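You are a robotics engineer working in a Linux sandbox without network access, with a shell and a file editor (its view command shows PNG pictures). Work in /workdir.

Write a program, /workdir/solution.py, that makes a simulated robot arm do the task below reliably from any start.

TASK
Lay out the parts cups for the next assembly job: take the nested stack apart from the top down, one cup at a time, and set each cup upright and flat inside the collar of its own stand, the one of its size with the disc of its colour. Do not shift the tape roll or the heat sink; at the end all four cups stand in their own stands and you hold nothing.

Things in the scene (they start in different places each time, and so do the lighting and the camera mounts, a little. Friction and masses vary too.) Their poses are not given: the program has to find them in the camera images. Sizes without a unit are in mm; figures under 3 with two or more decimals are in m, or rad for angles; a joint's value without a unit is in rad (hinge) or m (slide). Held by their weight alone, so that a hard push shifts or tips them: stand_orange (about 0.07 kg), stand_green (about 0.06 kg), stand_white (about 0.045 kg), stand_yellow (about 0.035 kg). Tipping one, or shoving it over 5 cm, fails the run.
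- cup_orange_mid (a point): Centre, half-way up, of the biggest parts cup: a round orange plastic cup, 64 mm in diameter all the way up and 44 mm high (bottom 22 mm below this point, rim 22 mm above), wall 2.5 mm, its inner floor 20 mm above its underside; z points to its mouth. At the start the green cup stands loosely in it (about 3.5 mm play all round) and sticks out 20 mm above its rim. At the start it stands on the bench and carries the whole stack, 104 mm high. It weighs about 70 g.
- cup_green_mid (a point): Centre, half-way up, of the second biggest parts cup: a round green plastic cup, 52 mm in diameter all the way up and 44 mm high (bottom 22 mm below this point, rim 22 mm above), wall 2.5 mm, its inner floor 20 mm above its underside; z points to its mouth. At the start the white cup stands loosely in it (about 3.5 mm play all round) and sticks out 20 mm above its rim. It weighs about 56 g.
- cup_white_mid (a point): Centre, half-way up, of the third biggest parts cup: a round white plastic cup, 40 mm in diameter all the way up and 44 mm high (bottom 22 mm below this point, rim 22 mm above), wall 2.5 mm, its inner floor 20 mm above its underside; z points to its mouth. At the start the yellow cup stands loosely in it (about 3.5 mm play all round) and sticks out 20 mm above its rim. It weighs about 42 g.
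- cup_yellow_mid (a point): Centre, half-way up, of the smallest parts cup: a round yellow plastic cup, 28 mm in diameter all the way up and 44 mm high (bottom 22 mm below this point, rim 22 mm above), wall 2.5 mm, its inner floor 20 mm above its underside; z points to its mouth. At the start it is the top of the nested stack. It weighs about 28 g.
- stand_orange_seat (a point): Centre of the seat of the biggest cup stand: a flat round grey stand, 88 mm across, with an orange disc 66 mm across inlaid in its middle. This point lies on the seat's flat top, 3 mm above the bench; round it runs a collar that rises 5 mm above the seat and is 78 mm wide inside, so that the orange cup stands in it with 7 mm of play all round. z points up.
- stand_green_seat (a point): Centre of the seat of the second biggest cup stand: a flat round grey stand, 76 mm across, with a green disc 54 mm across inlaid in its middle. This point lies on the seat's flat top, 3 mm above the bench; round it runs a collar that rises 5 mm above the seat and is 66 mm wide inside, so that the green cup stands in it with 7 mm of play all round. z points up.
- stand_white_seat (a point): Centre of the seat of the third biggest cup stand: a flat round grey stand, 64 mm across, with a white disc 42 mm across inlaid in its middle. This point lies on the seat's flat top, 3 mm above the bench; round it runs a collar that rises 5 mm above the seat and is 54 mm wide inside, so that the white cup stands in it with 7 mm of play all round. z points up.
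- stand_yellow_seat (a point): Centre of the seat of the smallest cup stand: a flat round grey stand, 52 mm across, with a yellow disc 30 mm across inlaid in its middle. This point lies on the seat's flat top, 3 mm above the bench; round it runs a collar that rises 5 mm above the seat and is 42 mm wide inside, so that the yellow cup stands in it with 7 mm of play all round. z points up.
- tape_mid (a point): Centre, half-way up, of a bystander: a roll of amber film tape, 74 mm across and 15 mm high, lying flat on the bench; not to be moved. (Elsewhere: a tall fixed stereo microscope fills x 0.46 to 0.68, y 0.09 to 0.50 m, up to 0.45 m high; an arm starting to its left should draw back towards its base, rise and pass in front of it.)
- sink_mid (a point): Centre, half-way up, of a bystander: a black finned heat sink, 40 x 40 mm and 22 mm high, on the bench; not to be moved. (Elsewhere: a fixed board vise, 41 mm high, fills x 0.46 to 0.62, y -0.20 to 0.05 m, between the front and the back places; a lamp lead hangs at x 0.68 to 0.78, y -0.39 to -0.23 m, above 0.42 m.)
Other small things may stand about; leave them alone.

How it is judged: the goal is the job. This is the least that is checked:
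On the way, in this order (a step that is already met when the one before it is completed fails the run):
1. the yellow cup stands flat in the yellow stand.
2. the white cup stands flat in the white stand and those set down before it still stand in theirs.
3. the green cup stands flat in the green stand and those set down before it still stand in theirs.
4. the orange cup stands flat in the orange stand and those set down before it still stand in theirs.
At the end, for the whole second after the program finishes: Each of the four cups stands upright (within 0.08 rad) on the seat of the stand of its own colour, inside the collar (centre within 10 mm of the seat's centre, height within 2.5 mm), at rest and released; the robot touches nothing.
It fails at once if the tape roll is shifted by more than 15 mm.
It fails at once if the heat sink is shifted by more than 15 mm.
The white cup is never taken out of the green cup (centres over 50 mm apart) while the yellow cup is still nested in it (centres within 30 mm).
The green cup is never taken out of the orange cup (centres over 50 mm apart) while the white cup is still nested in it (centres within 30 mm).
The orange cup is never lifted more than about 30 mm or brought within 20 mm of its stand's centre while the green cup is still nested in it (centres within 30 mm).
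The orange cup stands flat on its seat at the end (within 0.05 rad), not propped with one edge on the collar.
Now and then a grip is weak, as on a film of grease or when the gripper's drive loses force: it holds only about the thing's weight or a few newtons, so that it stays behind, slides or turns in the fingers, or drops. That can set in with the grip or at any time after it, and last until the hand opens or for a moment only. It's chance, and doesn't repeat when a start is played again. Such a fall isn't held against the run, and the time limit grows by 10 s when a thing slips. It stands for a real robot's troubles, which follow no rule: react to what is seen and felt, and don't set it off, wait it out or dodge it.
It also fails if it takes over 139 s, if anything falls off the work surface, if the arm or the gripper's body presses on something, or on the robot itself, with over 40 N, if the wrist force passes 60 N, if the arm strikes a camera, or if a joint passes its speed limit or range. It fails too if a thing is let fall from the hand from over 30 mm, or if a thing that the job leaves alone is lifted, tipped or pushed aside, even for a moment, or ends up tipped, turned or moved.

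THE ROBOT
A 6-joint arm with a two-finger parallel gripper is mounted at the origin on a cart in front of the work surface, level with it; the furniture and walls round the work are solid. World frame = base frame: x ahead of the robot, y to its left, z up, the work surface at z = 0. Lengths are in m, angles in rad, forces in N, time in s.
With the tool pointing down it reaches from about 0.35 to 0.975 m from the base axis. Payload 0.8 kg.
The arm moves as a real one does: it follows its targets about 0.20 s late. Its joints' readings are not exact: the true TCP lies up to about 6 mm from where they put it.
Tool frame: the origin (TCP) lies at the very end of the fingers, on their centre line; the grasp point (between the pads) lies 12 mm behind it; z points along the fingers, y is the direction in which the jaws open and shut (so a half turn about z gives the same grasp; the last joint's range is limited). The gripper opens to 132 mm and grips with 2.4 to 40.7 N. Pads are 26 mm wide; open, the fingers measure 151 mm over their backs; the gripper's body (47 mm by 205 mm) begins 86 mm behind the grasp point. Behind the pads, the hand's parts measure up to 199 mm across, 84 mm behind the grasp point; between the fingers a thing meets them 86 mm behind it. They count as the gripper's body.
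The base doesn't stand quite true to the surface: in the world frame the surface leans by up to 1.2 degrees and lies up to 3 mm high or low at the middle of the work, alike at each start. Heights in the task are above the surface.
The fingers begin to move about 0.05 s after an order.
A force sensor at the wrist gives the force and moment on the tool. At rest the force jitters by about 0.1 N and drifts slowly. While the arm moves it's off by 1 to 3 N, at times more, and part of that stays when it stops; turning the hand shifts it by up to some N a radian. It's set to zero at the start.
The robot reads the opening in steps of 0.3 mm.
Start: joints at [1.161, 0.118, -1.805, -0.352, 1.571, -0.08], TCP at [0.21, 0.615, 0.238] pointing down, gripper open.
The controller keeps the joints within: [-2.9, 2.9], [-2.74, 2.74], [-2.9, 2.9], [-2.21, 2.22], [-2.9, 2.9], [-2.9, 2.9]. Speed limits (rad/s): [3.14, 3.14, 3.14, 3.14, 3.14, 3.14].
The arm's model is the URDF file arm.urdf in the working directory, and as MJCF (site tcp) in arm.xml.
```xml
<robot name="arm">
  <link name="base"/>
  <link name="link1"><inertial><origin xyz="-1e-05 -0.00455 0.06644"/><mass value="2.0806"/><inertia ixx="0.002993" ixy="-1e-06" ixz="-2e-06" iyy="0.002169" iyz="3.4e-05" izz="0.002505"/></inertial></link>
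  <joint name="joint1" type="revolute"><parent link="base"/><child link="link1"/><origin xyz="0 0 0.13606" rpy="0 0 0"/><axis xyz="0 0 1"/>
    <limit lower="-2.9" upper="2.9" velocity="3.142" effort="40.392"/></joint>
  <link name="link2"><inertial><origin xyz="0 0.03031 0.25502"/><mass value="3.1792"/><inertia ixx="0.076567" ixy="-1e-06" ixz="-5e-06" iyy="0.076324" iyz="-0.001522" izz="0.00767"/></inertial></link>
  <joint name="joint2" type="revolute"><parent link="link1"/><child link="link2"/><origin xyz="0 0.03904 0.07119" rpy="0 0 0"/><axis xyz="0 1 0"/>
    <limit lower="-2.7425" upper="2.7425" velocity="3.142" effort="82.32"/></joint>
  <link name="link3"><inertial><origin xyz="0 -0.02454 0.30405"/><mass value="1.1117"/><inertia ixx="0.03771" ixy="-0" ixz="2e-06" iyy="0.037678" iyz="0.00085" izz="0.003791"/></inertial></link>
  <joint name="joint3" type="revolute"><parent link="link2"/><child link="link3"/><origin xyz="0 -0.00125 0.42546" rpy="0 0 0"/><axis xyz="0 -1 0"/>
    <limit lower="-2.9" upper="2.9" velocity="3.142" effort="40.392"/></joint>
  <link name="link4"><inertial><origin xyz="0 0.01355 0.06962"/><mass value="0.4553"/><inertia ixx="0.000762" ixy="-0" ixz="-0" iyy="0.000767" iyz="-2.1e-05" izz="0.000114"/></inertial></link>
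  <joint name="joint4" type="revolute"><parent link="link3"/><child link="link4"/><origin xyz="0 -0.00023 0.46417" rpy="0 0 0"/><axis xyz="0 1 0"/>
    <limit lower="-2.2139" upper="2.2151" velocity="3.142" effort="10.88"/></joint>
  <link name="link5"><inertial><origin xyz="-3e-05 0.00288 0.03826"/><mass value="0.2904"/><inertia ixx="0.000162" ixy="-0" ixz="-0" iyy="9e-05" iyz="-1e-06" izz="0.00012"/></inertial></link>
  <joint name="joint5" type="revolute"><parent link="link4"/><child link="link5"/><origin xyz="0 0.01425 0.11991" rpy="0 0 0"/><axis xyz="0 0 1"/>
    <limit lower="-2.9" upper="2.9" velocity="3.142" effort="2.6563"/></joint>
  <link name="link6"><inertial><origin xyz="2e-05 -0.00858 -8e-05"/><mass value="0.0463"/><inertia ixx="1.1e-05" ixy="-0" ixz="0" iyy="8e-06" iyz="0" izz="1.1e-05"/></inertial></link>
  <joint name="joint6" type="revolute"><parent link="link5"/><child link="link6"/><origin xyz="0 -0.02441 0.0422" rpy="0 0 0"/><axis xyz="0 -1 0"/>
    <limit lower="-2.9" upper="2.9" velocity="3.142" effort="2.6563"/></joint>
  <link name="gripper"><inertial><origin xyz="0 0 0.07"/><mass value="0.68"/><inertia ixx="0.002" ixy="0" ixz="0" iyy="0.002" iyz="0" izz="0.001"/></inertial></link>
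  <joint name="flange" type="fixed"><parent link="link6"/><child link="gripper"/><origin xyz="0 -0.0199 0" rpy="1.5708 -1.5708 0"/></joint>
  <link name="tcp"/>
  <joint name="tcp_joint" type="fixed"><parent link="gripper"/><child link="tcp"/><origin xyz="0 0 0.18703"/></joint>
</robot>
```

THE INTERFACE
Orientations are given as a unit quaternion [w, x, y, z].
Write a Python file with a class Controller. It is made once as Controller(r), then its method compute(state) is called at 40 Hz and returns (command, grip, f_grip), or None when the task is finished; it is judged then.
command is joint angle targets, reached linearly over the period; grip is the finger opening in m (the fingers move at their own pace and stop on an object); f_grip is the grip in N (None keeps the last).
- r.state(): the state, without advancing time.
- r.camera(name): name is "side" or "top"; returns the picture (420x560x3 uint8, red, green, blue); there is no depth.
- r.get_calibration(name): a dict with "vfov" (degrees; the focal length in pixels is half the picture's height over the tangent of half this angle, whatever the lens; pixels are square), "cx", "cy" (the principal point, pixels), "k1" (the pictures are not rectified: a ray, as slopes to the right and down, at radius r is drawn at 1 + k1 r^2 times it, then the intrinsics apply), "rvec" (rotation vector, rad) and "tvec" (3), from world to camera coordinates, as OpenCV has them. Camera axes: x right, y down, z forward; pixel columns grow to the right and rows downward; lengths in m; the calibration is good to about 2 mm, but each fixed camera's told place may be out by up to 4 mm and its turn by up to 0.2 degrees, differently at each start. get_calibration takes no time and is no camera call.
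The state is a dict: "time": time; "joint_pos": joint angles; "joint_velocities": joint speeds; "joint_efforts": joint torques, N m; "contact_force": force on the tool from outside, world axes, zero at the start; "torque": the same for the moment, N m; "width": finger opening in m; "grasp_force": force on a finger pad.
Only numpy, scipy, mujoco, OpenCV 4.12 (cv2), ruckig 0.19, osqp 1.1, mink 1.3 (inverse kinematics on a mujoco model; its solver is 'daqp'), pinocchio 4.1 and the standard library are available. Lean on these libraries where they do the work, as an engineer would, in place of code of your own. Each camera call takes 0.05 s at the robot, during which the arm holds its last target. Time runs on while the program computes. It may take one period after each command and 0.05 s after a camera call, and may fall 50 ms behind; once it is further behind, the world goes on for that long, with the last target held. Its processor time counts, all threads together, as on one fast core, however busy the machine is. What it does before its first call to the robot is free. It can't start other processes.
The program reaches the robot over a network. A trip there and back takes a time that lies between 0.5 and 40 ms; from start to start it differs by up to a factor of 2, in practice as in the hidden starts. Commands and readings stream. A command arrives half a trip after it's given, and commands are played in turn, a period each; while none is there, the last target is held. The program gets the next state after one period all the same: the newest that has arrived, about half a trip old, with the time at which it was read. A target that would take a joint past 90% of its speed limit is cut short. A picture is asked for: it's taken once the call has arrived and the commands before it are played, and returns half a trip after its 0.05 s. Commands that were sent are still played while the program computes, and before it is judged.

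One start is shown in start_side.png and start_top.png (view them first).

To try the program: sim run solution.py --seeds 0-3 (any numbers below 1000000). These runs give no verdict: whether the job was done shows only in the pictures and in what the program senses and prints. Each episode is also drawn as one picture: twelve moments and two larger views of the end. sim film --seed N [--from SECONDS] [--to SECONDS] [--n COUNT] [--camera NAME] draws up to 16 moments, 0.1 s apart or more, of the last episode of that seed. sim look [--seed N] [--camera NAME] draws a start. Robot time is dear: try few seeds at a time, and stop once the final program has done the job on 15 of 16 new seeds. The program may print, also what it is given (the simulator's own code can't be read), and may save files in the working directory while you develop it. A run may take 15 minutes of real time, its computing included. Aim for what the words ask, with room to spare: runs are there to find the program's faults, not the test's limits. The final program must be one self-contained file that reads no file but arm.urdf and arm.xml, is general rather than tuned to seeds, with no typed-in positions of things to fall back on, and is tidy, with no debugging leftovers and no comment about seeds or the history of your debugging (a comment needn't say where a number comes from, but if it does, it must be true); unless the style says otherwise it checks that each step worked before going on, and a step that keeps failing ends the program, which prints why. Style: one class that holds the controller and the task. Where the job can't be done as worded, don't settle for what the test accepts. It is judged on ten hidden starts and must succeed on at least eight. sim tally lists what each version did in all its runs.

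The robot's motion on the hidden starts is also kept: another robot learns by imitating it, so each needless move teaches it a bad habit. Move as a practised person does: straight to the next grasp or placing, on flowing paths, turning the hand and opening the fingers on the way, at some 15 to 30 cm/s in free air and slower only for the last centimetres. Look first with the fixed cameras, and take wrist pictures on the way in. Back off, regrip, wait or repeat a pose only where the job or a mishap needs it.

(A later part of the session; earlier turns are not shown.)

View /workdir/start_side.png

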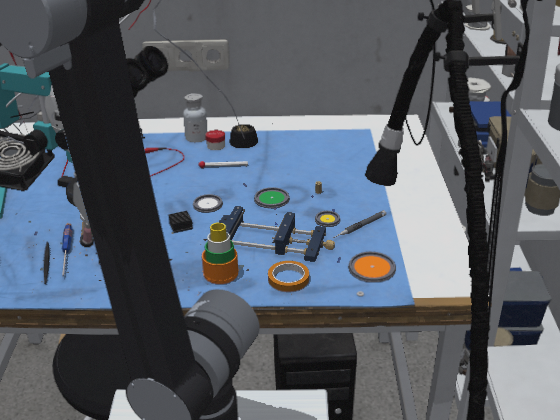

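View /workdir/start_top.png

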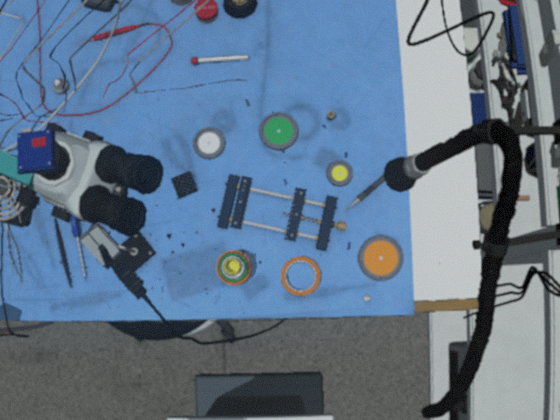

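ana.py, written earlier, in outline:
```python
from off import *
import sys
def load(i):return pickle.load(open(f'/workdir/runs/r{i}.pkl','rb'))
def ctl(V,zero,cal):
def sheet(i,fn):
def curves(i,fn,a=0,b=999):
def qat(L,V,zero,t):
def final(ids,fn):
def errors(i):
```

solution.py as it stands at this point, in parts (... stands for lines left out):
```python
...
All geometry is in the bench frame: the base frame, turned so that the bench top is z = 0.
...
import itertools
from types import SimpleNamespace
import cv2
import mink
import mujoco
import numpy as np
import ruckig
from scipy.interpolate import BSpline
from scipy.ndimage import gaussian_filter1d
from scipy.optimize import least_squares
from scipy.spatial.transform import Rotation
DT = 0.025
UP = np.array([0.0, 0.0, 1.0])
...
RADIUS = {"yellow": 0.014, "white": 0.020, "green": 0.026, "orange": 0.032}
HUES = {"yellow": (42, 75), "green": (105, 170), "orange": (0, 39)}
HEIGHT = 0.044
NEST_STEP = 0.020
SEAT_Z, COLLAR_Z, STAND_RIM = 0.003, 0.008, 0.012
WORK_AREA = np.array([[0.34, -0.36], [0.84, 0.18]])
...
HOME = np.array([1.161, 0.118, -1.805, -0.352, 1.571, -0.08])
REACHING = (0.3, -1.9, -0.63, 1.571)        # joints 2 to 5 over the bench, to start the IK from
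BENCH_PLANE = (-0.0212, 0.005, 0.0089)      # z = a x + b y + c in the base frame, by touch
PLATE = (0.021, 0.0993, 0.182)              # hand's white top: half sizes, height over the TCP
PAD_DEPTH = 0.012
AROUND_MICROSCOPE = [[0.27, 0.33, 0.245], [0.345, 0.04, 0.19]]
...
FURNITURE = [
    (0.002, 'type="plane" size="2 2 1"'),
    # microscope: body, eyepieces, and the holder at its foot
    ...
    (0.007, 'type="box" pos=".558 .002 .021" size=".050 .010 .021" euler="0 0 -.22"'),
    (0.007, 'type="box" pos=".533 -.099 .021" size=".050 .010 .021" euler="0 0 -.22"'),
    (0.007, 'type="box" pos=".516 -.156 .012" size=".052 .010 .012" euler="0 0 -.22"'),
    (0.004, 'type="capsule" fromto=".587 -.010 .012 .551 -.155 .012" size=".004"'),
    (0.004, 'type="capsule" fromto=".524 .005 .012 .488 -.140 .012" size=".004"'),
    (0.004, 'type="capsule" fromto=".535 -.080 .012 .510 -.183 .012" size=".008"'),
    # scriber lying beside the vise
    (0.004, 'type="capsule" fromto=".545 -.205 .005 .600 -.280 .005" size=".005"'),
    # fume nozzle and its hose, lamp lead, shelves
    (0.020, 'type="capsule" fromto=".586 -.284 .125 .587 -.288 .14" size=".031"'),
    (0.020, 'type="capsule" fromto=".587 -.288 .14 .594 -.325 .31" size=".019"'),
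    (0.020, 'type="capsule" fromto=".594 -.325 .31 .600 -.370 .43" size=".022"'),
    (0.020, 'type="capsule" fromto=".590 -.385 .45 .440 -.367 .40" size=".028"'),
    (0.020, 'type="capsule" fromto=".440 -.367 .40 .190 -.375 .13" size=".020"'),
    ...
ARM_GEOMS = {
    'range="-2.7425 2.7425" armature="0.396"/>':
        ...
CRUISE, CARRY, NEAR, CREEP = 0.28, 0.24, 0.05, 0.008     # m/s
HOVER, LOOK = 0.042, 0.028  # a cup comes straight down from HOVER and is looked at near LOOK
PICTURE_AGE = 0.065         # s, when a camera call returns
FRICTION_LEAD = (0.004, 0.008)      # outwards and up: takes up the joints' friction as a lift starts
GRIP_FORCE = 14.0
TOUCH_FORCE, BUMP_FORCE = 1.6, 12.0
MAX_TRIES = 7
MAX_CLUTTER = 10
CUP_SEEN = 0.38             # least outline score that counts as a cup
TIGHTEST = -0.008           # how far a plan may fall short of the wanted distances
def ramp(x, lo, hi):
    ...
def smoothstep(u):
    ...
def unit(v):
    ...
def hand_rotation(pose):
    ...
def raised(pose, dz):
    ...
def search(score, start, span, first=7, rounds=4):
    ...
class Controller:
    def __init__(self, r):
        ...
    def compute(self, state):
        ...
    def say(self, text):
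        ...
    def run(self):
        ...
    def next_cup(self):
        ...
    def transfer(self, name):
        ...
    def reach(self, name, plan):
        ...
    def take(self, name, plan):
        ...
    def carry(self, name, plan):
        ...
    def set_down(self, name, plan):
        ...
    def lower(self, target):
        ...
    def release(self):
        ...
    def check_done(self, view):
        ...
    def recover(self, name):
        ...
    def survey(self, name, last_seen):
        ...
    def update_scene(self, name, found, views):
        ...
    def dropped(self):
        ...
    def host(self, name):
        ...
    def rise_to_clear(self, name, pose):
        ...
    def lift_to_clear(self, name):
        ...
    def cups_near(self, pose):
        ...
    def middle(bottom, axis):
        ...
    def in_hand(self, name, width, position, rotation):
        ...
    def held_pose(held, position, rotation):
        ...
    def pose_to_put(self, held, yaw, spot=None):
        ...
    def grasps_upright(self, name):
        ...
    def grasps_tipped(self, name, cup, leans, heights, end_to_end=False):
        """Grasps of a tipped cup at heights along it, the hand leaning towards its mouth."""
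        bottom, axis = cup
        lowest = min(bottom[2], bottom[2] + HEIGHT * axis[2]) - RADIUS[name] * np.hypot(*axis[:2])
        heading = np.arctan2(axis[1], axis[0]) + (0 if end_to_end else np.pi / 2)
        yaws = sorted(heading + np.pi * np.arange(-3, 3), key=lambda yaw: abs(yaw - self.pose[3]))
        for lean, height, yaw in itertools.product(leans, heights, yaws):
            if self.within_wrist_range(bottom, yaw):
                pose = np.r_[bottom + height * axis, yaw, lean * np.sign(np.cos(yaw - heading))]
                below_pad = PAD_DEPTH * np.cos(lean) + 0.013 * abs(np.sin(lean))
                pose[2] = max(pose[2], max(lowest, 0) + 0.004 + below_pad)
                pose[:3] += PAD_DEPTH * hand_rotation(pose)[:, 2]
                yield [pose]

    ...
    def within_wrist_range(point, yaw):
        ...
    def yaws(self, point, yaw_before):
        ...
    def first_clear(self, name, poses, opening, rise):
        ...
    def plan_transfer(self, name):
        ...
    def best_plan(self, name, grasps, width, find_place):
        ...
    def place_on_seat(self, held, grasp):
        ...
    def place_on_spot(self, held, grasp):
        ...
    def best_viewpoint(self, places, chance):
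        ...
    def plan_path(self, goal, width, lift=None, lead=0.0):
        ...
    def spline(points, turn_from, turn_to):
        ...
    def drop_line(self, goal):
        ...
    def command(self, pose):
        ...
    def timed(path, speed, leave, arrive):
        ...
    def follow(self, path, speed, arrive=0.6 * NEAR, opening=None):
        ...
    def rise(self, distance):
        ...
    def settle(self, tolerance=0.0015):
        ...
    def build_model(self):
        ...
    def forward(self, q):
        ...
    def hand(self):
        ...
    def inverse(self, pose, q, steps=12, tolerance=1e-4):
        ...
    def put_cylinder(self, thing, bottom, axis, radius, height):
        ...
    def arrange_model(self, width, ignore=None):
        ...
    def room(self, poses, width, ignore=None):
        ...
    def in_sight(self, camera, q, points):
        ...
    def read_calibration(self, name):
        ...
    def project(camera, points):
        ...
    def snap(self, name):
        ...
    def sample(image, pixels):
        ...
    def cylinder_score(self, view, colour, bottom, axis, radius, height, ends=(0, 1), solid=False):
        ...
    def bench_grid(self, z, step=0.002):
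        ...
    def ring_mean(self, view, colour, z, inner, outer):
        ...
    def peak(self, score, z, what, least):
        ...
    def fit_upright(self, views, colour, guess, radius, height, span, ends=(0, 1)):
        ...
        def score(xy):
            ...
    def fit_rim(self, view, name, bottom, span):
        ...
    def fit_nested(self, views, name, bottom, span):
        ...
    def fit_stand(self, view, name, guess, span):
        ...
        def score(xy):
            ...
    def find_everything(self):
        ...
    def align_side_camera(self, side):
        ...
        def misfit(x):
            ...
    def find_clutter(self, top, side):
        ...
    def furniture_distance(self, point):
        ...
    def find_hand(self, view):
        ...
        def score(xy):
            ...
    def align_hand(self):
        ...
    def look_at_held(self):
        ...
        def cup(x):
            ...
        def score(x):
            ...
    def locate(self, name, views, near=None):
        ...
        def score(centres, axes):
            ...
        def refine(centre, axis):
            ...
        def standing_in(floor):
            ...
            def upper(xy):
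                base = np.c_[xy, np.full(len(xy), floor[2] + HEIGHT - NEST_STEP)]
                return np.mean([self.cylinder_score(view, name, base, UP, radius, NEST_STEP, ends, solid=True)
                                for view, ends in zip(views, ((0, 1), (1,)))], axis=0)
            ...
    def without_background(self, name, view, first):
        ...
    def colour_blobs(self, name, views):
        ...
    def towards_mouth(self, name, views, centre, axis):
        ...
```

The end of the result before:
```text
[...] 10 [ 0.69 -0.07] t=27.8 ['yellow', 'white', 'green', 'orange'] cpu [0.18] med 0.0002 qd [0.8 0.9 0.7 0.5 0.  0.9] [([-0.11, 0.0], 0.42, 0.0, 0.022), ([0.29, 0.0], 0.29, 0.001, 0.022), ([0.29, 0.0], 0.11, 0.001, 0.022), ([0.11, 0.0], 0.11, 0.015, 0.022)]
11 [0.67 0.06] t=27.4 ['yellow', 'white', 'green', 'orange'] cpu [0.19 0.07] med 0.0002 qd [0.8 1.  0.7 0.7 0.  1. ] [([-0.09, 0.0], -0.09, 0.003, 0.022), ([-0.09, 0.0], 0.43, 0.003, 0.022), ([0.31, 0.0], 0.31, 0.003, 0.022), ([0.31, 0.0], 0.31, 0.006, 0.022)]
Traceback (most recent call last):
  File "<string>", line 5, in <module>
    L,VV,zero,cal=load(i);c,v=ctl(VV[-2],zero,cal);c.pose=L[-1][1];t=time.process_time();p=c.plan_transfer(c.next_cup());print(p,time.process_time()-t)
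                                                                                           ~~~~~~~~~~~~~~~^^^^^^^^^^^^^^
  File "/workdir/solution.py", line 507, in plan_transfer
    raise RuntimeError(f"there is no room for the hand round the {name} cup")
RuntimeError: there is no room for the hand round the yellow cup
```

```bash
cd /workdir; python - <<'E'
exec(open('patch.py').read())
rep('''                return np.mean([self.cylinder_score(view, name, base, UP, radius, NEST_STEP, ends, solid=True)
                                for view, ends in zip(views, ((0, 1), (1,)))], axis=0)''','''                return sum(weight * self.cylinder_score(view, name, base, UP, radius, NEST_STEP, ends, solid=True)
                           for view, ends, weight in zip(views, ((0, 1), (1,)), (0.3, 0.7)))''')
rep('''        for lean, height, yaw in itertools.product(leans, heights, yaws):
            if self.within_wrist_range(bottom, yaw):
                pose = np.r_[bottom + height * axis, yaw,''','''        for shallow, lean, height, yaw in itertools.product((0, 0.012 if end_to_end else 0.007), leans, heights, yaws):
            if self.within_wrist_range(bottom, yaw):
                pose = np.r_[bottom + height * axis + shallow * UP, yaw,''')
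rep('''    (0.004, 'type="capsule" fromto=".545 -.205 .005 .600 -.280 .005" size=".005"'),''','''    (0.003, 'type="capsule" fromto=".552 -.212 .004 .600 -.280 .004" size=".004"'),''')
open('solution.py','w').write(s)
E
python - <<'E'
from ana import *
import mujoco
def worst(c,pose,w,ig=None):
    r=c.room([pose],w,ig)[0];k=c.data.contact
    if not len(k.dist):return r
    g=k.dist-c.wanted[k.geom1]-c.wanted[k.geom2];j=g.argmin();nm=lambda i:c.model.geom(i).name or i
    return round(r,4),nm(int(k.geom1[j])),nm(int(k.geom2[j]))
for i in(1867,1869):
    L,VV,zero,cal=load(i);c,v=ctl(VV[-2],zero,cal);c.pose=L[-1][1];n=c.next_cup();t=time.process_time()
    for p in c.grasps_tipped(n,c.cups[n],[0],[.022],True):print(p[0].round(3),worst(c,p[0],.056,n))
    try:print(c.plan_transfer(n),time.process_time()-t)
    except Exception as e:print(e)
# nominal paths that fall short
for k in(1,4,7):
    c=S.Controller(R(D[k]));c.find_everything();c.alignments=2
    for n in S.RADIUS:
        p=c.plan_transfer(n);c.pose=p.grasp;c.q=c.inverse(p.grasp,np.r_[0,S.REACHING,-1.5])[0];c.held=c.in_hand(n,p.width,p.grasp[:3],S.hand_rotation(p.grasp))
        t=time.process_time();path=c.plan_path(S.raised(p.place,S.HOVER),p.width,c.lift_to_clear(n));t=time.process_time()-t
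        if t>.05:print(k,n,p.grasp.round(2),p.place.round(2),path[:,2].max().round(3),[worst(c,x,p.width) for x in path[2::17]])
        c.held=None;c.cups[n]=(c.seats[n],S.UP)
E
```

```text
[ 0.51  -0.215  0.004  0.082  0.   ] (np.float64(-0.0025), 12, 'tip1')
[ 0.51  -0.215  0.004 -3.059 -0.   ] (np.float64(-0.0025), 12, 'tip-1')
[ 0.51  -0.215  0.014  0.082  0.   ] (np.float64(0.0008), 13, 44)
[ 0.51  -0.215  0.014 -3.059 -0.   ] (np.float64(0.0008), 13, 44)
namespace(room=0.0, grasp=array([ 0.51  , -0.2146,  0.014 ,  0.0823,  0.    ]), width=0.044, slack=0.022, place=array([ 0.78  , -0.12  ,  0.014 ,  0.0823,  0.    ]), spot=array([ 0.78, -0.12,  0.  ])) 0.24983752800000003
[ 0.446 -0.279  0.014 -1.451  0.   ] (np.float64(0.0026), 'stand_white', 'tip-1')
[ 0.446 -0.279  0.014 -4.592 -0.   ] (np.float64(0.0026), 'stand_white', 'tip1')
[ 0.446 -0.279  0.026 -1.451  0.   ] (np.float64(0.0149), 'stand_white', 'tip-1')
[ 0.446 -0.279  0.026 -4.592 -0.   ] (np.float64(0.0149), 'stand_white', 'tip1')
namespace(room=0.0, grasp=array([ 0.4478, -0.295 ,  0.0183,  0.12  , -0.6   ]), width=0.04, slack=0.022, place=array([ 0.7899, -0.1707,  0.0089,  0.7491, -0.3942]), spot=array([ 0.78, -0.16,  0.  ])) 0.45789878800000006
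1 orange [ 0.46 -0.26  0.03 -0.97  0.  ] [ 0.62 -0.19  0.03 -0.29  0.  ] 0.101 [(np.float64(0.015), 13, 44), (np.float64(0.0112), 14, 44), (np.float64(-0.0013), 14, 44), (np.float64(0.015), 14, 44), (np.float64(0.015), 'held', 7), (np.float64(0.015), 'held', 7), np.float64(0.015), (np.float64(0.015), 'held', 8)]
4 orange [ 0.69 -0.07  0.03 -0.18  0.  ] [ 0.45 -0.26  0.03 -0.77  0.  ] 0.116 [(np.float64(0.015), 0, 'held'), np.float64(0.015), np.float64(0.015), np.float64(0.015), np.float64(0.015), np.float64(0.015), (np.float64(0.0093), 14, 44), (np.float64(0.0141), 13, 44)]
7 yellow [ 0.68  0.06  0.09 -0.07  0.12] [ 0.46 -0.26  0.03 -0.74  0.12] 0.134 [(np.float64(0.0031), 'cup_white', 'held'), (np.float64(0.0146), 'cup_white', 'held'), np.float64(0.015), np.float64(0.015), np.float64(0.015), np.float64(0.015), (np.float64(0.0025), 14, 44), (np.float64(0.009), 14, 44)]
```

```bash
cd /workdir; (cat solution.py tail.py; echo "WINDOW=(0.6,2.4)"; cat inject.py) > devi.py; sim run devi.py --seeds 10-13 | grep -v 'hand \['
```

```text
seed 10: ran (88.22 s, 3.25 s of it while the program computed)
  peaks (forces smoothed over 0.04 s; joint_speed as a share of its limit): {'wrist_N': 3.76, 'joint_speed': 0.64}
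  printed:
       INJECT yellow 7.98 [ 0.511 -0.181  0.088]
      8.6 s  yellow cup: it slipped out of the fingers
          mouth yellow facing -0.82 uneven 0.06 az 0.00
          mouth yellow facing -0.82 uneven 0.06 az 0.00
     11.0 s  found the yellow cup at [ 0.488 -0.216  0.013], 90 degrees from upright
       at collar [-0.5 -2. ]   touch -0.8 [-0.7 -1.5 -0.8]
     18.0 s  yellow cup: laid it where there is room to stand it up
          mouth yellow facing -0.90 uneven 0.11 az -0.04
          mouth yellow facing -0.90 uneven 0.11 az -0.04
     20.4 s  found the yellow cup at [ 0.759 -0.121  0.015], 92 degrees from upright
       held [4.2 0.  4.3] [ 0.72  0.   -0.69]
       at collar [0.2 0.2]   touch 4.6 [-0.  -1.5  4.5]
     30.1 s  yellow cup: it touched down +5 mm from the expected height
          mouth yellow facing 0.98 uneven 0.51 az 0.99
          mouth yellow facing 0.62 uneven 0.27 az 0.99
          mouth yellow facing 0.98 uneven 0.51 az 0.99
          mouth yellow facing 0.62 uneven 0.27 az 0.99
     33.9 s  found the yellow cup at [ 0.443 -0.259  0.002], 6 degrees from upright
       at collar [0.3 0.4]   touch 0.3 [ 0.8 -0.7  0.3]
     40.0 s  the yellow cup is set down
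       INJECT white 45.3 [0.482 0.014 0.077]
       touch 36.2 [ 2.7 -0.9 34.9]
     45.7 s  white cup: it slipped out of the fingers on the way down
          mouth white facing 0.38 uneven 0.22 az 0.32
          mouth white facing 0.87 uneven 0.40 az 0.32
          mouth white facing 0.38 uneven 0.22 az 0.32
          mouth white facing 0.87 uneven 0.40 az 0.32
     48.3 s  found the white cup at [0.441 0.021 0.019], 71 degrees from upright
       at collar [ 0.1 -0. ]   touch -0.8 [ 1.  -0.7 -0.8]
     56.3 s  white cup: stood it up again, checking which way up it is
          mouth white facing 0.57 uneven 0.20 az 1.00
          mouth white facing 0.57 uneven 0.19 az 1.00
     58.9 s  the white cup stands in its stand
       INJECT green 64.36 [ 0.618 -0.187  0.063]
       touch 29.2 [ 2.7  5.  28.6]
     64.8 s  green cup: it slipped out of the fingers on the way down
          mouth green facing 0.98 uneven 0.35 az 1.00
          mouth green facing 0.52 uneven 0.24 az 1.00
          mouth green facing 0.98 uneven 0.35 az 1.00
          mouth green facing 0.52 uneven 0.23 az 1.00
     67.5 s  found the green cup at [ 0.618 -0.173  0.004], 2 degrees from upright
       at collar [-0.1 -0.3]   touch 1.5 [ 1.  -0.5  1.5]
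     72.8 s  the green cup is set down
       INJECT orange 77.35 [ 0.695 -0.067  0.042]
       touch 18.9 [ 1.2 -0.6 18.5]
     77.8 s  orange cup: it slipped out of the fingers on the way down
          mouth orange facing 0.94 uneven 0.38 az 0.99
          mouth orange facing 0.39 uneven 0.15 az 0.99
          mouth orange facing 0.94 uneven 0.39 az 0.99
          mouth orange facing 0.39 uneven 0.14 az 0.99
     80.6 s  found the orange cup at [ 0.659 -0.065  0.007], 8 degrees from upright
       at collar [-0.1  3.2]   touch 3.3 [0.7 4.9 3.4]
       rim yellow [ 2.  -3.8] 0.92
       rim white [2.  1.3] 0.9
       rim green [ 0.8 -0.2] 0.98
       rim orange [-1.1  5. ] 0.94
     86.6 s  the orange cup is set down
     86.6 s  all four cups are in their stands
    log 2082
seed 11: ran (89.08 s, 4.47 s of it while the program computed)
  peaks (forces smoothed over 0.04 s; joint_speed as a share of its limit): {'wrist_N': 2.47, 'joint_speed': 0.41}
  printed:
       INJECT yellow 6.88 [ 0.555 -0.114  0.088]
      7.5 s  yellow cup: it slipped out of the fingers
          mouth yellow facing 0.99 uneven 0.38 az 1.00
          mouth yellow facing 0.58 uneven 0.22 az 1.00
          mouth yellow facing 0.99 uneven 0.38 az 1.00
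          mouth yellow facing 0.58 uneven 0.22 az 1.00
      9.9 s  found the yellow cup at [ 0.594 -0.159  0.001], 4 degrees from upright
       at collar [-0.2 -0.6]   touch 1.7 [ 0.8 -1.3  1.7]
     15.6 s  the yellow cup is set down
       INJECT white 20.43 [ 0.449 -0.196  0.076]
     21.1 s  white cup: it slipped out of the fingers
     23.4 s  found the white cup at [ 0.452 -0.255  0.022], 77 degrees from upright
       at collar [-0.6 -0.4]   touch -1.4 [-0.6 -0.9 -1.5]
     31.8 s  white cup: laid it where there is room to stand it up
          mouth white facing -0.71 uneven 0.12 az 0.00
          mouth white facing 0.71 uneven 0.13 az -0.00
     34.4 s  found the white cup at [ 0.796 -0.125  0.019], 90 degrees from upright
       at collar [-0.8 -0.6]   touch -0.2 [-1.6 -0.8 -0.2]
     42.6 s  white cup: stood it up again, checking which way up it is
          mouth white facing 0.99 uneven 0.39 az 1.00
          mouth white facing 0.57 uneven 0.23 az 1.00
          mouth white facing 0.99 uneven 0.41 az 1.00
          mouth white facing 0.57 uneven 0.22 az 1.00
     45.4 s  the white cup stands in its stand
       INJECT green 49.17 [ 0.522 -0.008  0.075]
     49.8 s  green cup: it slipped out of the fingers
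     52.3 s  found the green cup at [ 0.535 -0.065  0.025], 90 degrees from upright
       at collar [-0.3  0. ]   touch -0.9 [-0.2  0.1 -0.9]
     58.8 s  green cup: laid it where there is room to stand it up
          mouth green facing -0.76 uneven 0.10 az 0.00
          mouth green facing -0.75 uneven 0.10 az 0.04
     61.9 s  found the green cup at [ 0.739 -0.01   0.025], 88 degrees from upright
       at collar [-0. -0.]   touch -1.2 [ 0.6  1.2 -1.3]
     70.0 s  green cup: stood it up again, checking which way up it is
          mouth green facing 0.49 uneven 0.01 az 1.00
          mouth green facing 0.49 uneven 0.01 az 1.00
     73.0 s  the green cup stands in its stand
       INJECT orange 76.51 [0.429 0.023 0.026]
     77.1 s  orange cup: it slipped out of the fingers
          mouth orange facing 1.00 uneven 0.40 az 1.00
          mouth orange facing 0.58 uneven 0.18 az 1.00
          mouth orange facing 1.00 uneven 0.40 az 1.00
          mouth orange facing 0.58 uneven 0.19 az 1.00
     79.8 s  found the orange cup at [0.442 0.023 0.   ], 2 degrees from upright
       at collar [-0.6  0.8]   touch 1.4 [-0.1  0.6  1.2]
       rim yellow [ 1.4 -0.7] 0.96
       rim white [1.3 1.1] 0.93
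       rim green [-0.3  5.6] 0.95
       rim orange [-2.3  2.2] 0.96
     87.5 s  the orange cup is set down
     87.5 s  all four cups are in their stands
    log 2086
seed 12: ran (86.41 s, 3.63 s of it while the program computed)
  peaks (forces smoothed over 0.04 s; joint_speed as a share of its limit): {'wrist_N': 2.52, 'joint_speed': 0.64}
  printed:
       INJECT yellow 7.84 [ 0.6   -0.032  0.098]
      8.4 s  yellow cup: it slipped out of the fingers
     11.0 s  found the yellow cup at [0.654 0.024 0.014], 89 degrees from upright
       at collar [-0.2 -0.1]   touch 2.2 [ 0.2 -0.   2.2]
     19.1 s  yellow cup: laid it where there is room to stand it up
     22.6 s  found the yellow cup at [0.751 0.085 0.014], 88 degrees from upright
       at collar [0.  0.6]   touch -1.0 [ 0.9  0.4 -1. ]
     32.2 s  yellow cup: stood it up again, checking which way up it is
          mouth yellow facing 0.96 uneven 0.56 az 1.00
          mouth yellow facing 0.50 uneven 0.59 az 1.00
          mouth yellow facing 0.97 uneven 0.56 az 1.00
          mouth yellow facing 0.53 uneven 0.57 az 1.00
     36.1 s  the yellow cup stands in its stand
       INJECT white 41.11 [ 0.673 -0.066  0.088]
       touch 35.3 [ 0.5  6.4 34.3]
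     41.6 s  white cup: it slipped out of the fingers on the way down
          mouth white facing 0.72 uneven 0.05 az -0.02
          mouth white facing -0.70 uneven 0.07 az 0.02
     44.3 s  found the white cup at [ 0.688 -0.137  0.02 ], 89 degrees from upright
       at collar [-0.5  0.3]   touch -1.6 [ 0.2 -0.3 -1.6]
     53.5 s  white cup: stood it up again, checking which way up it is
          mouth white facing 0.97 uneven 0.50 az 1.00
          mouth white facing 0.51 uneven 0.57 az 1.00
          mouth white facing 0.97 uneven 0.49 az 1.00
          mouth white facing 0.51 uneven 0.56 az 1.00
     58.0 s  the white cup stands in its stand
       INJECT green 62.86 [ 0.609 -0.186  0.038]
       touch 23.5 [ 3.6 -1.9 22.2]
     63.3 s  green cup: it slipped out of the fingers on the way down
          mouth green facing 0.97 uneven 0.38 az 1.00
          mouth green facing 0.51 uneven 0.80 az 1.00
          mouth green facing 0.97 uneven 0.39 az 1.00
          mouth green facing 0.51 uneven 0.81 az 1.00
     65.8 s  found the green cup at [ 0.608 -0.19   0.004], 2 degrees from upright
       at collar [0.4 1.1]   touch 1.5 [ 0.6 -0.6  1.5]
     71.1 s  the green cup is set down
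       INJECT orange 75.77 [0.438 0.03  0.048]
       touch 26.3 [ 1.1 -0.1 25. ]
     76.2 s  orange cup: it slipped out of the fingers on the way down
          mouth orange facing 0.57 uneven 1.25 az 1.00
          mouth orange facing 0.57 uneven 1.25 az 1.00
     78.8 s  found the orange cup at [0.431 0.024 0.005], 4 degrees from upright
       at collar [-0.4 -0. ]   touch 2.9 [1.  0.  2.8]
       rim white [-2.1 -1. ] 0.92
       rim green [ 1.  -1.6] 0.95
       rim orange [-1. -1.] 0.69
     84.8 s  the orange cup is set down
     84.8 s  all four cups are in their stands
    log 2085
seed 13: ran (40.08 s, 4.47 s of it while the program computed)
  peaks (forces smoothed over 0.04 s; joint_speed as a share of its limit): {'wrist_N': 32.2, 'joint_speed': 0.29}
  printed:
       INJECT yellow 6.12 [0.49  0.014 0.109]
      6.7 s  yellow cup: it slipped out of the fingers
      9.0 s  found the yellow cup at [ 0.55  -0.078  0.014], 90 degrees from upright
     11.3 s  yellow cup: the hand bumped into something
     13.9 s  found the yellow cup at [ 0.55  -0.078  0.014], 90 degrees from upright
     16.1 s  yellow cup: the hand bumped into something
     18.8 s  found the yellow cup at [ 0.55  -0.078  0.014], 90 degrees from upright
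     21.1 s  yellow cup: the hand bumped into something
     23.7 s  found the yellow cup at [ 0.55  -0.078  0.014], 90 degrees from upright
     25.9 s  yellow cup: the hand bumped into something
     28.6 s  found the yellow cup at [ 0.55  -0.078  0.014], 90 degrees from upright
     30.9 s  yellow cup: the hand bumped into something
     33.6 s  found the yellow cup at [ 0.55  -0.078  0.014], 90 degrees from upright
     35.9 s  yellow cup: the hand bumped into something
     38.5 s  found the yellow cup at [ 0.55  -0.078  0.014], 90 degrees from upright
    Giving up at 38.4 s: the yellow cup is not in its stand after 7 tries
    log 2083
seed 10 drawn, picture: /workdir/pics/film_30_10.png
seed 11 drawn, picture: /workdir/pics/film_30_11.png
seed 12 drawn, picture: /workdir/pics/film_30_12.png
seed 13 drawn, picture: /workdir/pics/film_30_13.png
4 run
```

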